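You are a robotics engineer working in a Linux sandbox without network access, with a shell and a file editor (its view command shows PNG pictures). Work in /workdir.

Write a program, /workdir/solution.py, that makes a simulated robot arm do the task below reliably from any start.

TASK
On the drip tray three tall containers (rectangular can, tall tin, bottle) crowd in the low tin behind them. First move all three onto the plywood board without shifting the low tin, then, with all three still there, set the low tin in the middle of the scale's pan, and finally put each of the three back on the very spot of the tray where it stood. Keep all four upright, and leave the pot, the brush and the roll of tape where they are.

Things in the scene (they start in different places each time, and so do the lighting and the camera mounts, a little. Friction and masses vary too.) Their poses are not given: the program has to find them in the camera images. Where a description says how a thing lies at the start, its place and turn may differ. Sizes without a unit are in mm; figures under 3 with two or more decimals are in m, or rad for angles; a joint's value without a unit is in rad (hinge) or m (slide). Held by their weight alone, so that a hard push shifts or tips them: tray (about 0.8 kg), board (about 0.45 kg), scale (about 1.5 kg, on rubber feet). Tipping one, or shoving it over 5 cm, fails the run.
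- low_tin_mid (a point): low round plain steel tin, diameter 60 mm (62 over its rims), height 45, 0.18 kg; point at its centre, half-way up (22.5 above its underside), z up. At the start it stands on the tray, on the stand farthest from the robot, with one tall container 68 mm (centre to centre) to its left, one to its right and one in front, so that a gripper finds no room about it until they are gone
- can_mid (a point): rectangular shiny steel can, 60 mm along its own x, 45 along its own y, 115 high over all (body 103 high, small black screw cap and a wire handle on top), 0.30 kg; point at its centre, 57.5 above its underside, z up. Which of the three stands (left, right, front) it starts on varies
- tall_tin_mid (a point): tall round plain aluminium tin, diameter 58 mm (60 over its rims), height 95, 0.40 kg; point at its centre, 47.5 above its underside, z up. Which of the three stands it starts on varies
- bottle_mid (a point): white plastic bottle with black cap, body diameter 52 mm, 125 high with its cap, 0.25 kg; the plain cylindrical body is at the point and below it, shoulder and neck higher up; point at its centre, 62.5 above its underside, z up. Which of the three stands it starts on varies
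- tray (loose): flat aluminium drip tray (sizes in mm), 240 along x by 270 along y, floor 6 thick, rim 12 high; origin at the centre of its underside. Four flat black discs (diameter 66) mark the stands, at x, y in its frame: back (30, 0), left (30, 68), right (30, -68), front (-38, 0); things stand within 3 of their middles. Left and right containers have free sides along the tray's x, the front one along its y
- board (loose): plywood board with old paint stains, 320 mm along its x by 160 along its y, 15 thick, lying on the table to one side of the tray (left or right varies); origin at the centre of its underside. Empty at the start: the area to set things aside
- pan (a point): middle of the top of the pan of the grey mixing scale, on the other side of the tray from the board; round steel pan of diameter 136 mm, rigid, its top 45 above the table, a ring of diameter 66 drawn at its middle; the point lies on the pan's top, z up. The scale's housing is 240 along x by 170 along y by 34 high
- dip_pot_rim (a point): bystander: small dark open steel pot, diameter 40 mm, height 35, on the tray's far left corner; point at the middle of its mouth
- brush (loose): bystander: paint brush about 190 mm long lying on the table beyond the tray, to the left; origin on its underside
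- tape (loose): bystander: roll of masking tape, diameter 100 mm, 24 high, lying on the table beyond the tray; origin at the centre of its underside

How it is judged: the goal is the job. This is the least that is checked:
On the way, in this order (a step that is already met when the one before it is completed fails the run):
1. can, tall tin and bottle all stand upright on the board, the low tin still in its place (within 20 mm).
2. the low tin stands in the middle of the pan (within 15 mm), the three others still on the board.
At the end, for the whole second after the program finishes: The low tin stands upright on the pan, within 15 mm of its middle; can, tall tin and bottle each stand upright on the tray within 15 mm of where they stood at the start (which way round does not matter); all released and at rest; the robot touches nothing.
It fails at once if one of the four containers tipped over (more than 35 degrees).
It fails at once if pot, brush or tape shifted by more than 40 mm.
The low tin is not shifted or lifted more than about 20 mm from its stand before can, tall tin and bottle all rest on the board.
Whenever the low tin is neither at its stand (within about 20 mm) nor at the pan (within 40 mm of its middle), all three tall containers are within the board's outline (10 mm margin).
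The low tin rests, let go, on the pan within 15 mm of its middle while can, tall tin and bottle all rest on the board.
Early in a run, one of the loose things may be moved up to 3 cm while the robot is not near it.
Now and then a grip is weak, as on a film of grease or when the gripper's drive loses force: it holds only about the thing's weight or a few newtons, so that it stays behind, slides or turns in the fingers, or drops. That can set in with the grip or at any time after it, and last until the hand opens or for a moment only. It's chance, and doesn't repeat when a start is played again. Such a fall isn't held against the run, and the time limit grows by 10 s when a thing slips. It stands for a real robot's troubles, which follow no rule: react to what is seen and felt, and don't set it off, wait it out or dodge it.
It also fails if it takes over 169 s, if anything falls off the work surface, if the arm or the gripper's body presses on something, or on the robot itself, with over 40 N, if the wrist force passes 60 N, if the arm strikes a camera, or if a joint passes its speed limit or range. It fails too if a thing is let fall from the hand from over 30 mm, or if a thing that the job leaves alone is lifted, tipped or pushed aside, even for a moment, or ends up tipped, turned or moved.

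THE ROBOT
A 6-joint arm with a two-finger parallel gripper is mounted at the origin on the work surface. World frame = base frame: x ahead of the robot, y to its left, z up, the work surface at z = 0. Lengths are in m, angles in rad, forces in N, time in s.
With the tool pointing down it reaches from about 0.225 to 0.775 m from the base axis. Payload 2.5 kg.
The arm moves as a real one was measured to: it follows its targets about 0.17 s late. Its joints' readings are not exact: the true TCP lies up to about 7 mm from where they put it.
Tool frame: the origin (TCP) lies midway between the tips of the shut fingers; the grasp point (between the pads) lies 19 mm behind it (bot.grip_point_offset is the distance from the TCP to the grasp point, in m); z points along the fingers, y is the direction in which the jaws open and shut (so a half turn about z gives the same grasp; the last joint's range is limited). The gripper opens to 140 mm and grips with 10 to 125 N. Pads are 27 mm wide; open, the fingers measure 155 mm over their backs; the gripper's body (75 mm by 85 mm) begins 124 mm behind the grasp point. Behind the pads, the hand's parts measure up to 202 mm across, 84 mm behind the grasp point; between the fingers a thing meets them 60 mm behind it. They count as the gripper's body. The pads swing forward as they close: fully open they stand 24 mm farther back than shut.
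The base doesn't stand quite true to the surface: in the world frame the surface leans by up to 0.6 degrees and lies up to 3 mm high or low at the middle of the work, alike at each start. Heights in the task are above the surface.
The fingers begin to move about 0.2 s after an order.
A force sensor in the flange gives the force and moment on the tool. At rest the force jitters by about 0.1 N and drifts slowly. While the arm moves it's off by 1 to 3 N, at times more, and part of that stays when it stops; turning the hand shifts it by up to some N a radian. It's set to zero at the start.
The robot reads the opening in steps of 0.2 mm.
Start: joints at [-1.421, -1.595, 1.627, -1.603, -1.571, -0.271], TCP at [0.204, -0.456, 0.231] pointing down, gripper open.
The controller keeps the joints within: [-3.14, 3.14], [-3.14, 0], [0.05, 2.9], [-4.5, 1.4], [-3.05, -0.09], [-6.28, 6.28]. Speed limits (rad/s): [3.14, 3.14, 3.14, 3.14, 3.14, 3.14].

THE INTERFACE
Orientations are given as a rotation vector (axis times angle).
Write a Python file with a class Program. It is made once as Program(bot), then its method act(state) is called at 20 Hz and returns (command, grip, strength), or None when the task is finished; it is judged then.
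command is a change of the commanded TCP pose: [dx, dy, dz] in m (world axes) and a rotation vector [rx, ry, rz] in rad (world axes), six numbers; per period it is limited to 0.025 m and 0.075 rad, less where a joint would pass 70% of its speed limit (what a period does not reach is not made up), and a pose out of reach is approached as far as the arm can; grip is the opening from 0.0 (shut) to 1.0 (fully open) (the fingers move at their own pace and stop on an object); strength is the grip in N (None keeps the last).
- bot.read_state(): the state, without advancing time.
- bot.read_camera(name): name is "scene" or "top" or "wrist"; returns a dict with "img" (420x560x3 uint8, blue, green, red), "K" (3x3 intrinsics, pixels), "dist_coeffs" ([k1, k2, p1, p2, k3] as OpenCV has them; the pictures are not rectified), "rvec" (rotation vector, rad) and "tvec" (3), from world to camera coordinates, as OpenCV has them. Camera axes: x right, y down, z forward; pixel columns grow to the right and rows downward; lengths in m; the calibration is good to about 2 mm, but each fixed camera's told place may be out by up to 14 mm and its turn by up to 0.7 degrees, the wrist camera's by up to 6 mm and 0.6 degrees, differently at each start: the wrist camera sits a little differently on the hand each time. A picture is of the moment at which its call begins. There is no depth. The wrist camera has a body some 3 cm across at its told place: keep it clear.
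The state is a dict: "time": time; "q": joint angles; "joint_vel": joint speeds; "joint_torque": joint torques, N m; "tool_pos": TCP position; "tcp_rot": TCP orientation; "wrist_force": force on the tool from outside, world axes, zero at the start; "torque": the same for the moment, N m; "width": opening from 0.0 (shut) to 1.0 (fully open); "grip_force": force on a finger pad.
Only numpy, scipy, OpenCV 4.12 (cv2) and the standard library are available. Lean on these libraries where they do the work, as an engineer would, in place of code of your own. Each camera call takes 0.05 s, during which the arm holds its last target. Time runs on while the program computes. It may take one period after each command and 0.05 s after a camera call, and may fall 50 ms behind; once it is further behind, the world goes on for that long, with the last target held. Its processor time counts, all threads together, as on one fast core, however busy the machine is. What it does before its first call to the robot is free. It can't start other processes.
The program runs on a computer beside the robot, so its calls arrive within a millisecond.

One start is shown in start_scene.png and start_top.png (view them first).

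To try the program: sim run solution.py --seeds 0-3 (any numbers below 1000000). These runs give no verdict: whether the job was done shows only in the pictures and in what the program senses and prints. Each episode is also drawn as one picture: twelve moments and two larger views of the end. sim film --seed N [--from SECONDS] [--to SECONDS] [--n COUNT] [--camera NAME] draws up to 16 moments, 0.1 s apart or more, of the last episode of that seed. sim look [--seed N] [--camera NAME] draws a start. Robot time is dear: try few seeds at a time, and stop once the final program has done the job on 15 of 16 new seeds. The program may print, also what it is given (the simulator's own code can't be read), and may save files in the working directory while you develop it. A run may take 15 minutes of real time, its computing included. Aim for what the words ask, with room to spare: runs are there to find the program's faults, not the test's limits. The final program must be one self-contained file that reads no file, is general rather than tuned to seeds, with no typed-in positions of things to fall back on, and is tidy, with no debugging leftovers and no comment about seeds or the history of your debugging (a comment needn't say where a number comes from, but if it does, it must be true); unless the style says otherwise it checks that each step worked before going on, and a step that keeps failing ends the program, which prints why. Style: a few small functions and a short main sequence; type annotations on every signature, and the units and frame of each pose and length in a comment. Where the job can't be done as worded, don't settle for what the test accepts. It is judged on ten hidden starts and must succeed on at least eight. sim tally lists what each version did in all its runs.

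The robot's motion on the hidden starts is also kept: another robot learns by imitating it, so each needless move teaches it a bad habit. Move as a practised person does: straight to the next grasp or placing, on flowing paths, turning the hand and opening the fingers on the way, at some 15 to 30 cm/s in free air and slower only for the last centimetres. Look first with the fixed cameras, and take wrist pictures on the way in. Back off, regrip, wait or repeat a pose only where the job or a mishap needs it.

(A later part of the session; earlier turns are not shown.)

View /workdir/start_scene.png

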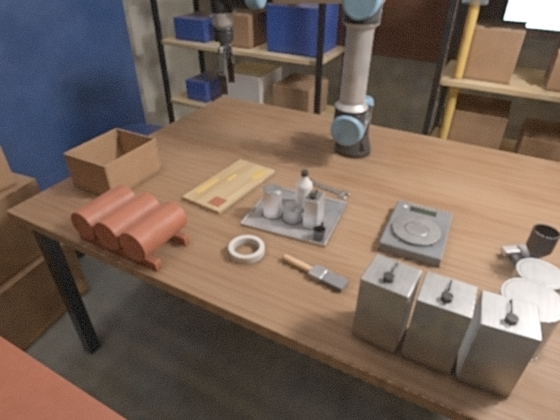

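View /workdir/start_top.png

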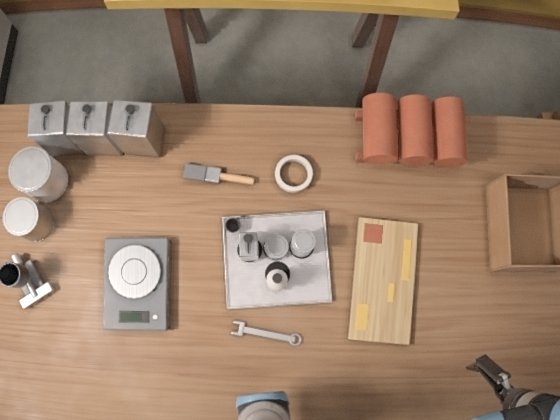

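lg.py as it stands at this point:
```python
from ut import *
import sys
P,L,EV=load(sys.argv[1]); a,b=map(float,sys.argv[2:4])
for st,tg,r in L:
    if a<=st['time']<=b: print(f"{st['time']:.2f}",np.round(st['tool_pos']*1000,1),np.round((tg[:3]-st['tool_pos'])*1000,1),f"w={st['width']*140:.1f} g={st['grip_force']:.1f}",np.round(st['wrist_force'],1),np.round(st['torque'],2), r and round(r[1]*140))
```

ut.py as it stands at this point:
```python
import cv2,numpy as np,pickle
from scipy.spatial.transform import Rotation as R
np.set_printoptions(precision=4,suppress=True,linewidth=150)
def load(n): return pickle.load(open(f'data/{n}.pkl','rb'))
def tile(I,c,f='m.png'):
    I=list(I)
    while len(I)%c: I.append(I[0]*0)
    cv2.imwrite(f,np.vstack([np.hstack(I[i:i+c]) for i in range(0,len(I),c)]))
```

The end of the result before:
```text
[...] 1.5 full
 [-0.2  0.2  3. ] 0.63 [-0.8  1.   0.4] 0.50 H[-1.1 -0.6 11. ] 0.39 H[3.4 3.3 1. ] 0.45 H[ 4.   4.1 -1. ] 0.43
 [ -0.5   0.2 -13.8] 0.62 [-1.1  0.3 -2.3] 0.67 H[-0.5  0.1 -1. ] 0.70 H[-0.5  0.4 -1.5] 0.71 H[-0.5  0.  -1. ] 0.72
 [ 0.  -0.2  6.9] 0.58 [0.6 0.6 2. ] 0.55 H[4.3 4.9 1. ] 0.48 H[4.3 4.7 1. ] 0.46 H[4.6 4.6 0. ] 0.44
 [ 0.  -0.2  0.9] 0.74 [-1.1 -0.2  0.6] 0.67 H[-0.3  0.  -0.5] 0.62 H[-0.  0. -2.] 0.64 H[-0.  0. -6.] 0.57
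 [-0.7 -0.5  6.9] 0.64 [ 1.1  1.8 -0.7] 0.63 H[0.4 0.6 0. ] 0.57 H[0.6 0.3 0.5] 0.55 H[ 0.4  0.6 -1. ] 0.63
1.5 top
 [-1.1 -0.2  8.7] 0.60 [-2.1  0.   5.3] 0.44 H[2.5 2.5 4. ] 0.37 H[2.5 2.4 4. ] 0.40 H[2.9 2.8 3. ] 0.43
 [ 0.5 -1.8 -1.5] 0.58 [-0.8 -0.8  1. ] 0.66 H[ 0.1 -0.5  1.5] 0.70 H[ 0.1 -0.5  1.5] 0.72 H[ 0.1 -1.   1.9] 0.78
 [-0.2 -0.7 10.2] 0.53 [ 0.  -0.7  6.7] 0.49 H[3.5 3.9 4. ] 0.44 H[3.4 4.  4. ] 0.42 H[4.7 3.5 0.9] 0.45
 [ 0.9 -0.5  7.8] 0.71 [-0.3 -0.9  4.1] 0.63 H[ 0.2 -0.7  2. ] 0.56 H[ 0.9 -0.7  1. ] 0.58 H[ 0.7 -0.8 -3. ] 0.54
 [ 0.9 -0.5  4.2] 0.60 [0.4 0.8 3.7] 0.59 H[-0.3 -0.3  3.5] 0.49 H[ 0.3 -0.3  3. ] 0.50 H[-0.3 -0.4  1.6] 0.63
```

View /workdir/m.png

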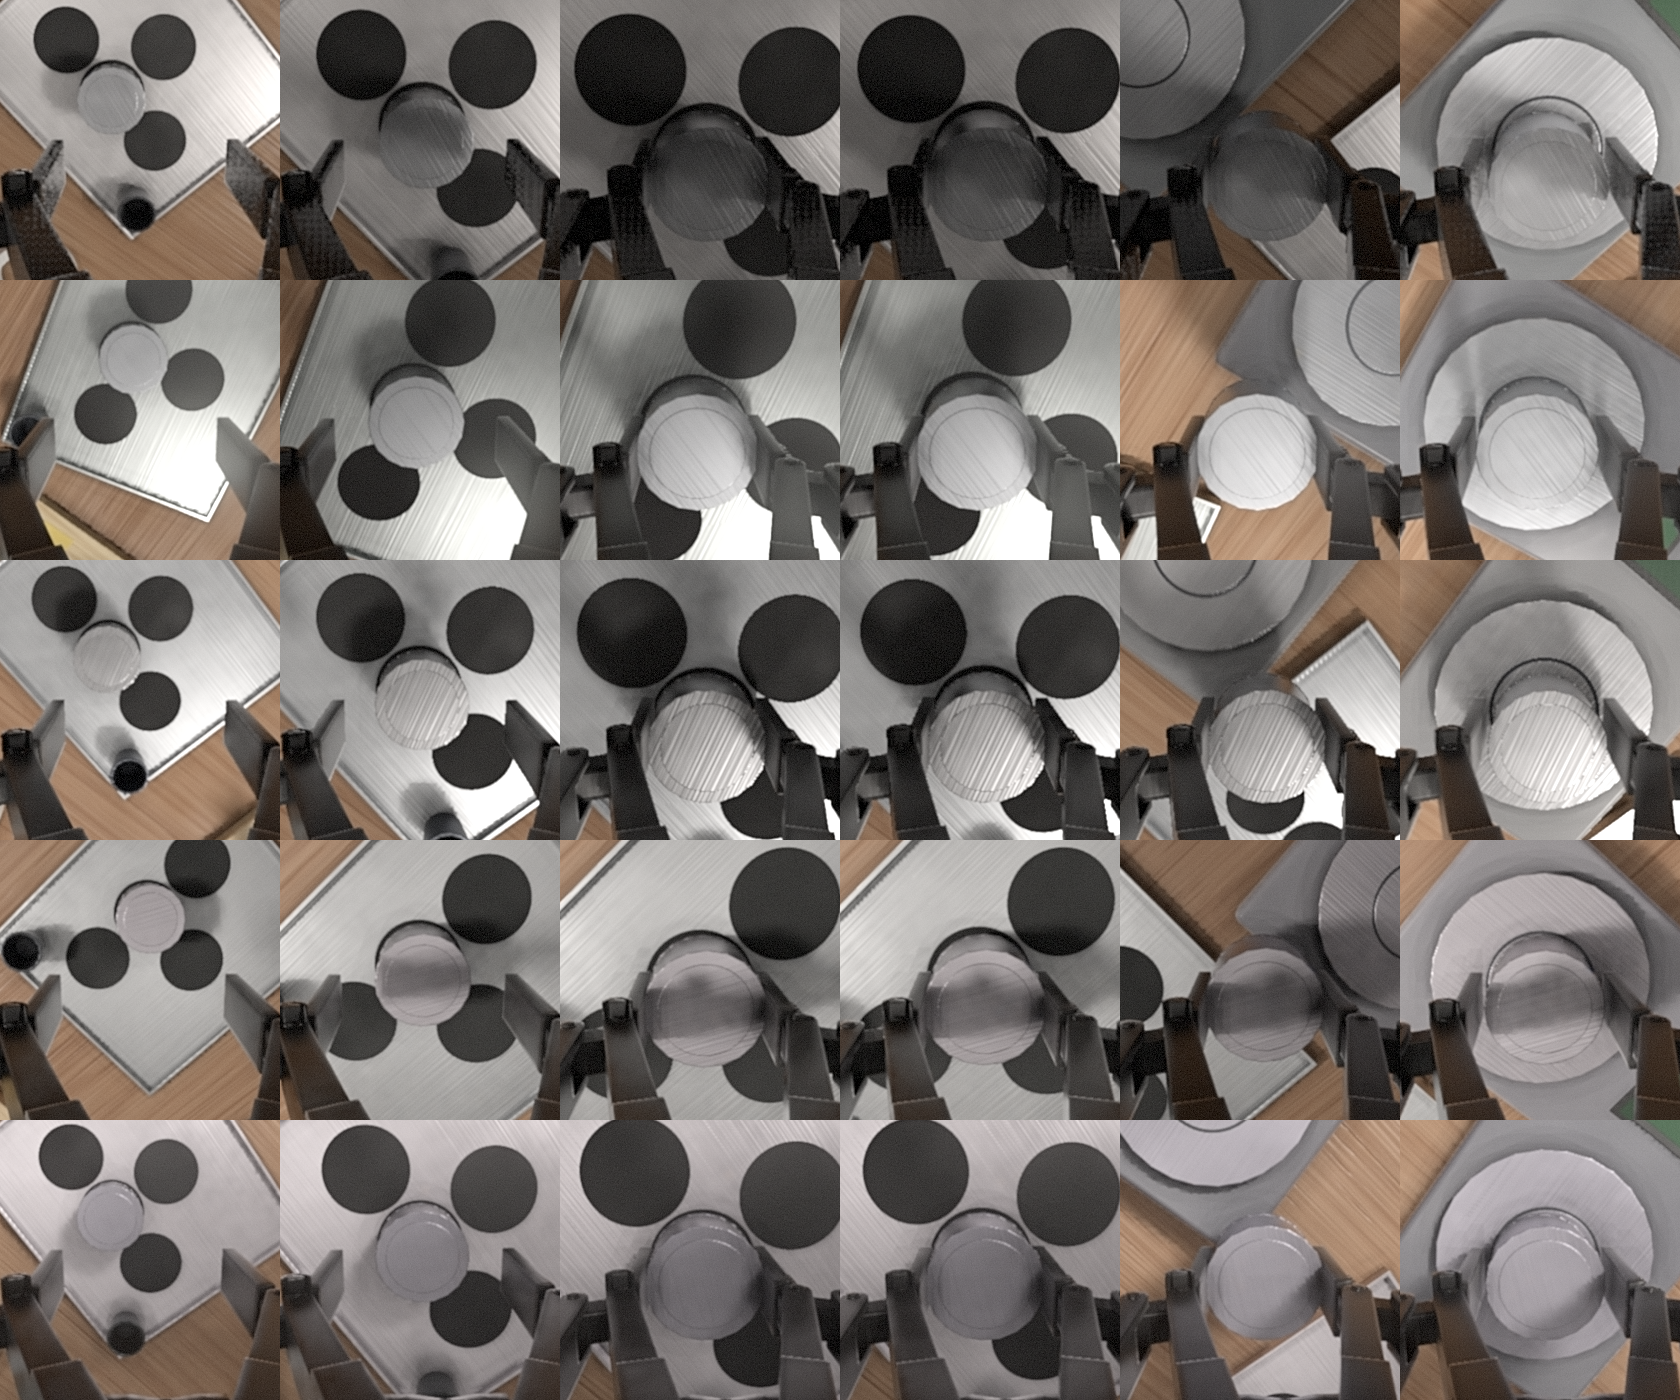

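```bash
cd /workdir; python3 lg.py a_3 23.1 26 | cut -c1-110; cat > t5.py <<'E'
from ut import *
exec(open('vision.py').read())
def err_of(P):
    stt=P[0][1]; w=View(P[0][2]); Rt=R.from_rotvec(stt['tcp_rot']).as_matrix(); e=pad_edges()@Rt.T; e[:,0]+=stt['tool_pos']
    g=grid([.009]*3,[.0007,.0007,.001]); sc=w.score(e,g,1.0); return w.rot@g[sc.argmax()]
M={'can':Thing('',can_edges,.0375,.115,.072,False),'tall tin':Thing('',lambda e:tin_edges(.03,.095,e),.03,.095,.062),'bottle':Thing('',bottle_edges,.026,.125,.072),'low tin':Thing('',lambda e:tin_edges(.031,.045,e),.031,.045,.029)}
B=Thing('',lambda e:frame(.32,.16,.015,16),.18,.015,round=False)
for s in range(5):
    P,L,EV=load(f'a_{s}'); err=err_of(P); k=0
    for e in EV:
        if e[1]=='update' and e[2]=='board': B.pose=e[5]
        if e[1]=='hand':
            v=View(P[e[3]][2],err); m=M[e[2]]; p=np.r_[P[e[3]][1]['tool_pos']+[0,0,.0188-m.grasp],e[5][3]]
            t=replace(m,pose=p,edges=lambda eye:m.edges(UP)); q,sc=locate(t,v,(.01,.01,0.012,0),2); u=v.project(q[:3]+UP*m.height)
            if k%3==0: u0=u; o=f'{s} {e[2]:9} z={1000*(q-p)[2]:.1f} {sc:.2f}'
            else: o+=f' | {np.round(u-u0,1)} {sc:.2f}'
            if k%3==2:
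                if k<9:
                    a,sa=locate(B,v,(.006,.006,0,.02),2); b,sb=locate(B,v,(.038,.038,0,.05),4); o+=f'   board near {np.round((a-B.pose)[:2]*1000)} {sa:.2f} wide {np.round((b-B.pose)[:2]*1000)} {sb:.2f}'
                print(o)
            k+=1
E
python3 t5.py
```

```text
23.12 [597.5 -61.   17.2] [ 0. -0. -1.] w=92.0 g=0.0 [-0.5  0.1 -0.1] [ 0.01 -0.03 -0.01] 0
23.18 [597.5 -61.   16.7] [ 0.  -0.  -0.5] w=82.1 g=0.0 [-0.8  0.1 -0.5] [ 0.01 -0.02  0.01] 0
23.23 [597.5 -61.   16.5] [ 0.  -0.  -0.3] w=69.6 g=0.0 [-0.1  0.4 -0.1] [ 0.01 -0.02  0.  ] 0
23.27 [597.5 -61.1  16.4] [-0.   0.   0.7] w=59.0 g=23.4 [-4.8  1.5 11.5] [0.4  1.31 0.01] 0
23.38 [597.7 -61.1  16.6] [-0.2  0.1  3.1] w=58.8 g=26.4 [-0.8  0.3  4.1] [0.05 0.22 0.  ] 0
23.43 [597.7 -61.1  16.6] [-0.1  0.1  7.4] w=58.8 g=26.1 [ 0.3 -0.1 -0.9] [-0.03 -0.16 -0.01] 0
23.48 [597.4 -61.   17. ] [ 0.1 -0.1 13.1] w=58.8 g=25.7 [-0.4  0.4 -3.1] [-0.02  0.04  0.01] 0
23.52 [597.2 -60.9  18.4] [ 0.3 -0.1 19.6] w=58.8 g=25.6 [-0.2  0.6 -3.7] [ 0.03 -0.02  0.  ] 0
23.57 [597.1 -60.9  21.3] [ 0.4 -0.1 26.3] w=58.8 g=25.3 [-0.3  0.2 -3.9] [ 0.02 -0.02 -0.  ] 0
23.62 [597.1 -60.9  25.7] [ 0.3 -0.3 31.1] w=58.8 g=25.3 [ 0.2  0.5 -3.6] [ 0.01 -0.03  0.01] 0
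23.73 [597.5 -61.1  37.8] [-0.3 -0.9 26.3] w=58.7 g=25.3 [-0.1  0.2 -2.2] [ 0.01 -0.07  0.  ] 0
23.77 [597.4 -61.1  43.3] [-0.7 -2.5 26.2] w=58.7 g=25.4 [-0.3  0.1 -3.1] [ 0.03 -0.02  0.01] 0
23.82 [597.3 -61.2  49.5] [-1.5 -5.  23.5] w=58.7 g=25.3 [ 0.   0.7 -2.5] [ 0.05 -0.03 -0.  ] 0
23.88 [597.2 -61.8  56. ] [-2.7 -8.4 19.4] w=58.7 g=25.3 [-0.3  1.2 -2.2] [ 0.08 -0.04 -0.  ] 0
23.93 [597.  -62.9  61.9] [ -4.4 -13.3  14.7] w=58.7 g=25.3 [-0.3  1.7 -1.6] [ 0.1  -0.05 -0.01] 0
23.98 [596.4 -64.8  66.8] [ -6.3 -19.1  10.3] w=58.7 g=25.3 [-0.5  0.8 -1.7] [ 0.12 -0.07 -0.01] 0
24.02 [595.5 -67.7  70.5] [ -8.4 -25.6   6.7] w=58.7 g=25.3 [ 0.7  2.1 -1.6] [ 0.17 -0.07 -0.01] 0
24.07 [594.  -72.1  73.1] [-10.5 -32.2   4.1] w=58.7 g=25.3 [ 0.3  1.9 -2.6] [ 0.2  -0.07  0.01] 0
24.12 [592.1 -78.1  74.8] [-12.4 -38.1   2.4] w=58.7 g=25.4 [-0.1  2.  -2. ] [ 0.19 -0.08  0.  ] 0
24.18 [589.7 -85.7  75.8] [-13.8 -42.5   1.4] w=58.7 g=25.4 [ 0.2  1.6 -2.2] [ 0.18 -0.06 -0.  ] 0
24.23 [586.7 -94.8  76.3] [-14.7 -45.3   0.9] w=58.7 g=25.4 [-0.3  1.1 -2.3] [ 0.14 -0.06  0.  ] 0
24.27 [ 583.5 -105.    76.6] [-15.3 -46.9   0.6] w=58.7 g=25.4 [-0.3  1.5 -2.4] [ 0.09 -0.04 -0.  ] 0
24.32 [ 580.  -116.    76.8] [-15.6 -47.8   0.4] w=58.7 g=25.4 [-0.1  0.7 -2.7] [ 0.05 -0.04  0.01] 0
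24.38 [ 576.4 -127.4   76.9] [-15.9 -48.3   0.3] w=58.7 g=25.4 [ 0.4  0.3 -2.6] [ 0.03 -0.03  0.  ] 0
24.43 [ 572.7 -139.    77. ] [-16.  -48.5   0.2] w=58.7 g=25.4 [-0.9  0.4 -1.9] [ 0.03 -0.02 -0.  ] 0
24.48 [ 568.9 -150.7   77. ] [-16.  -48.7   0.2] w=58.7 g=25.4 [-1.   0.4 -2.5] [ 0.02 -0.03  0.  ] 0
24.52 [ 565.1 -162.5   77. ] [-16.1 -48.8   0.2] w=58.7 g=25.4 [-0.5  0.3 -2. ] [ 0.02 -0.03  0.  ] 0
24.57 [ 561.3 -174.3   77. ] [-16.1 -48.8   0.2] w=58.7 g=25.4 [-1.2  0.5 -1.7] [ 0.02 -0.02  0.01] 0
24.62 [ 557.4 -186.2   77. ] [-16.1 -48.9   0.2] w=58.7 g=25.4 [-0.3  0.5 -2.3] [ 0.   -0.02 -0.01] 0
24.68 [ 553.6 -198.    77. ] [-16.1 -48.9   0.2] w=58.7 g=25.4 [ 0.7 -0.2 -2.1] [ 0.   -0.01  0.  ] 0
24.73 [ 549.8 -209.9   77. ] [-16.1 -48.9   0.2] w=58.7 g=25.4 [-0.4  0.2 -2.5] [ 0.   -0.02  0.  ] 0
24.77 [ 545.9 -221.7   77. ] [-16.8 -49.2   0.2] w=58.7 g=25.4 [ 0.1  0.  -2. ] [ 0.01 -0.01 -0.  ] 0
24.93 [ 536.5 -250.3   76.9] [-11.7 -32.8   0.3] w=58.7 g=25.4 [-0.4 -0.2 -2.5] [-0.11  0.02 -0.01] 0
24.98 [ 534.5 -256.    77. ] [-13.8 -38.7   0.2] w=58.7 g=25.4 [ 0.2  2.5 -2.5] [ 0.24 -0.09  0.  ] 0
25.02 [ 531.9 -263.5   77. ] [-14.6 -41.2   0.2] w=58.7 g=25.4 [ 0.5  2.  -2.1] [ 0.2  -0.08 -0.  ] 0
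25.07 [ 528.6 -272.7   77. ] [-14.1 -40.2  -0.2] w=58.7 g=25.4 [ 0.2  0.7 -3. ] [ 0.1  -0.06 -0.01] 0
25.12 [ 525.1 -282.8   77. ] [-12.9 -36.6  -1.2] w=58.7 g=25.4 [-0.3  0.8 -3.3] [-0.01 -0.02  0.  ] 0
25.18 [ 521.7 -292.7   76.9] [-10.9 -31.3  -3.1] w=58.7 g=25.4 [-0.3  0.3 -2.5] [-0.08  0.02 -0.  ] 0
25.23 [ 518.5 -301.9   76.7] [ -8.8 -25.1  -6. ] w=58.7 g=25.4 [-0.1 -0.3 -2.7] [-0.14  0.02  0.  ] 0
25.27 [ 515.8 -309.7   76. ] [ -6.7 -19.1  -9.9] w=58.7 g=25.4 [-0.  -0.6 -2. ] [-0.16  0.05  0.  ] 0
25.32 [ 513.6 -316.1   74.6] [ -4.8 -13.5 -12.7] w=58.7 g=25.4 [-0.6 -0.4 -1.1] [-0.17  0.04  0.01] 0
25.38 [ 511.9 -320.9   72.4] [ -3.2  -8.9 -12.9] w=58.7 g=25.4 [-0.2 -0.5 -1.7] [-0.14  0.03  0.01] 0
25.43 [ 510.6 -324.4   69.3] [ -2.   -5.5 -10.8] w=58.7 g=25.4 [-0.9 -0.3 -1.8] [-0.13  0.01 -0.  ] 0
25.48 [ 509.7 -326.6   65.9] [-1.1 -3.3 -8.2] w=58.7 g=25.4 [-0.2 -0.5 -2.2] [-0.09  0.02 -0.01] 0
25.52 [ 509.1 -327.9   63. ] [-0.5 -2.1 -6.1] w=58.7 g=25.4 [-0.3 -0.2 -2.8] [-0.06  0.02 -0.  ] 0
25.57 [ 508.9 -328.7   61. ] [-0.3 -1.2  0. ] w=58.7 g=26.2 [-0.4  1.3  2.8] [ 0.32 -0.1  -0.01] 92
25.62 [ 508.9 -329.3   59.7] [-0.3 -0.7  1.3] w=58.7 g=27.0 [0.2 0.8 3.1] [ 0.26 -0.18  0.  ] 92
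25.68 [ 508.8 -329.6   59.2] [-0.2 -0.4  1.7] w=58.7 g=27.1 [0.4 0.6 0.6] [ 0.14 -0.17 -0.01] 92
25.73 [ 508.6 -329.6   59.5] [ 0.1 -0.3  1.5] w=58.7 g=26.8 [-0.7  0.2 -2.3] [-0.01  0.01 -0.  ] 92
25.77 [ 508.5 -329.8   59.9] [ 0.1 -0.2  1. ] w=58.7 g=26.8 [-0.4  0.4 -1.9] [-0.   -0.01  0.01] 92
25.82 [ 508.6 -329.9   60.4] [ 0.  -0.1  1.5] w=68.6 g=0.0 [-0.2  0.3  0.2] [-0.   -0.01 -0.  ] 92
25.93 [ 508.6 -330.    60.8] [-0.  -0.   3.6] w=91.1 g=0.0 [-0.1  0.3  0. ] [-0.   -0.02 -0.01] 92
25.98 [ 508.6 -329.9   61. ] [ 0.  -0.   7.7] w=92.0 g=0.0 [-0.2 -0.  -0.8] [ 0.01 -0.01  0.  ] 92
0 tall tin  z=0.5 0.44 | [-0.3 -0.1] 0.46 | [-1.1 -0.3] 0.48   board near [-5.  2.] 0.24 wide [-5.  2.] 0.24
0 can       z=4.4 0.59 | [ 0.1 -0. ] 0.60 | [0.8 0.9] 0.64   board near [-7.  1.] 0.41 wide [-7.  1.] 0.41
0 bottle    z=9.4 0.40 | [-0.4 -0.4] 0.42 | [-0.4  0.1] 0.46   board near [-6.  2.] 0.37 wide [-6.  1.] 0.37
0 low tin   z=10.5 0.28 | [1.7 3.3] 0.33 | [2.3 2.8] 0.33
0 bottle    z=4.7 0.51 | [-0.4 -0.7] 0.52 | [ 0.5 -1.7] 0.36
0 can       z=-1.8 0.63 | [-0.3 -0.1] 0.63 | [-0.6  0.1] 0.59
0 tall tin  z=0.0 0.52 | [ 0.3 -0.1] 0.52 | [ 0.2 -0.9] 0.50
1 bottle    z=10.3 0.40 | [-0.  -0.1] 0.39 | [-0.1  0.8] 0.47   board near [0. 3.] 0.36 wide [0. 3.] 0.36
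1 tall tin  z=-0.5 0.39 | [0.6 0.4] 0.37 | [ 0.1 -0.8] 0.49   board near [0. 4.] 0.36 wide [0. 4.] 0.36
1 can       z=-4.8 0.62 | [ 0.3 -0.1] 0.63 | [ 0.  -0.2] 0.76   board near [-3.  6.] 0.28 wide [-3.  6.] 0.28
1 low tin   z=-1.5 0.59 | [-0.1 -0.4] 0.60 | [ 0.4 -0.5] 0.73
1 can       z=-7.4 0.77 | [0.2 0.1] 0.77 | [ 0.3 -0.2] 0.68
1 tall tin  z=-2.5 0.69 | [-0.3 -0.1] 0.69 | [-0.2  0.4] 0.69
1 bottle    z=5.6 0.55 | [0.1 0.1] 0.55 | [ 0.4 -3. ] 0.42
2 bottle    z=0.0 0.45 | [-0.3 -0.1] 0.46 | [ 0.6 -1. ] 0.54   board near [ 3. -3.] 0.19 wide [-32.  -9.] 0.35
2 tall tin  z=-2.5 0.44 | [-0.2 -0.2] 0.42 | [-0.3 -0. ] 0.52   board near [1. 1.] 0.35 wide [1. 1.] 0.35
2 can       z=-9.5 0.74 | [0.4 1. ] 0.75 | [-0.1  0.9] 0.79   board near [0. 5.] 0.16 wide [  0. -13.] 0.21
2 low tin   z=0.5 0.40 | [-0.1  0.1] 0.40 | [-1.4 -1.1] 0.42
2 can       z=-8.5 0.79 | [ 0.1 -0.2] 0.78 | [-0.3 -0.9] 0.68
2 tall tin  z=-3.5 0.59 | [-0.  0.] 0.59 | [0.3 0.4] 0.63
2 bottle    z=0.9 0.58 | [-0.8 -0.5] 0.55 | [-1.  -0.3] 0.51
3 can       z=-6.0 0.59 | [0.6 0. ] 0.61 | [1.3 0.5] 0.65   board near [-3. -6.] 0.23 wide [-17.  -8.] 0.45
3 tall tin  z=-0.9 0.47 | [ 0.4 -0. ] 0.46 | [-0.5 -0.7] 0.53   board near [0. 3.] 0.37 wide [0. 3.] 0.37
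3 bottle    z=11.5 0.46 | [-0.3 -1.1] 0.41 | [ 1.3 -0.1] 0.52   board near [-6.  2.] 0.28 wide [-6.  2.] 0.28
3 low tin   z=-0.5 0.49 | [-0.5 -1.6] 0.50 | [-0.9 -4.2] 0.51
3 bottle    z=6.8 0.47 | [-0.7 -0.5] 0.48 | [-0.6 -0.3] 0.50
3 tall tin  z=-3.0 0.51 | [-0.6  0.3] 0.51 | [-0.3  0.3] 0.49
3 can       z=-6.0 0.66 | [ 0.3 -0. ] 0.66 | [ 0.1 -0. ] 0.64
4 bottle    z=10.7 0.43 | [-0.1  0.1] 0.42 | [-0.3  0.3] 0.46   board near [-7.  6.] 0.28 wide [-7.  6.] 0.28
4 tall tin  z=-2.0 0.47 | [-0.2 -0. ] 0.46 | [-0.9  0.1] 0.47   board near [-7.  6.] 0.31 wide [-21.   7.] 0.31
4 can       z=4.4 0.47 | [0.  0.3] 0.47 | [1.7 2.5] 0.53   board near [-7.  0.] 0.16 wide [-8.  8.] 0.24
4 low tin   z=1.0 0.39 | [ 0.2 -0.2] 0.40 | [ 0.6 -1. ] 0.53
4 can       z=-0.9 0.55 | [-0.9 -0.4] 0.57 | [ 0.8 -0.3] 0.49
4 tall tin  z=-1.0 0.45 | [-1.  -0.6] 0.45 | [-0.   0.3] 0.46
4 bottle    z=9.9 0.46 | [-0.1  0.2] 0.49 | [0.1 0.1] 0.48
```

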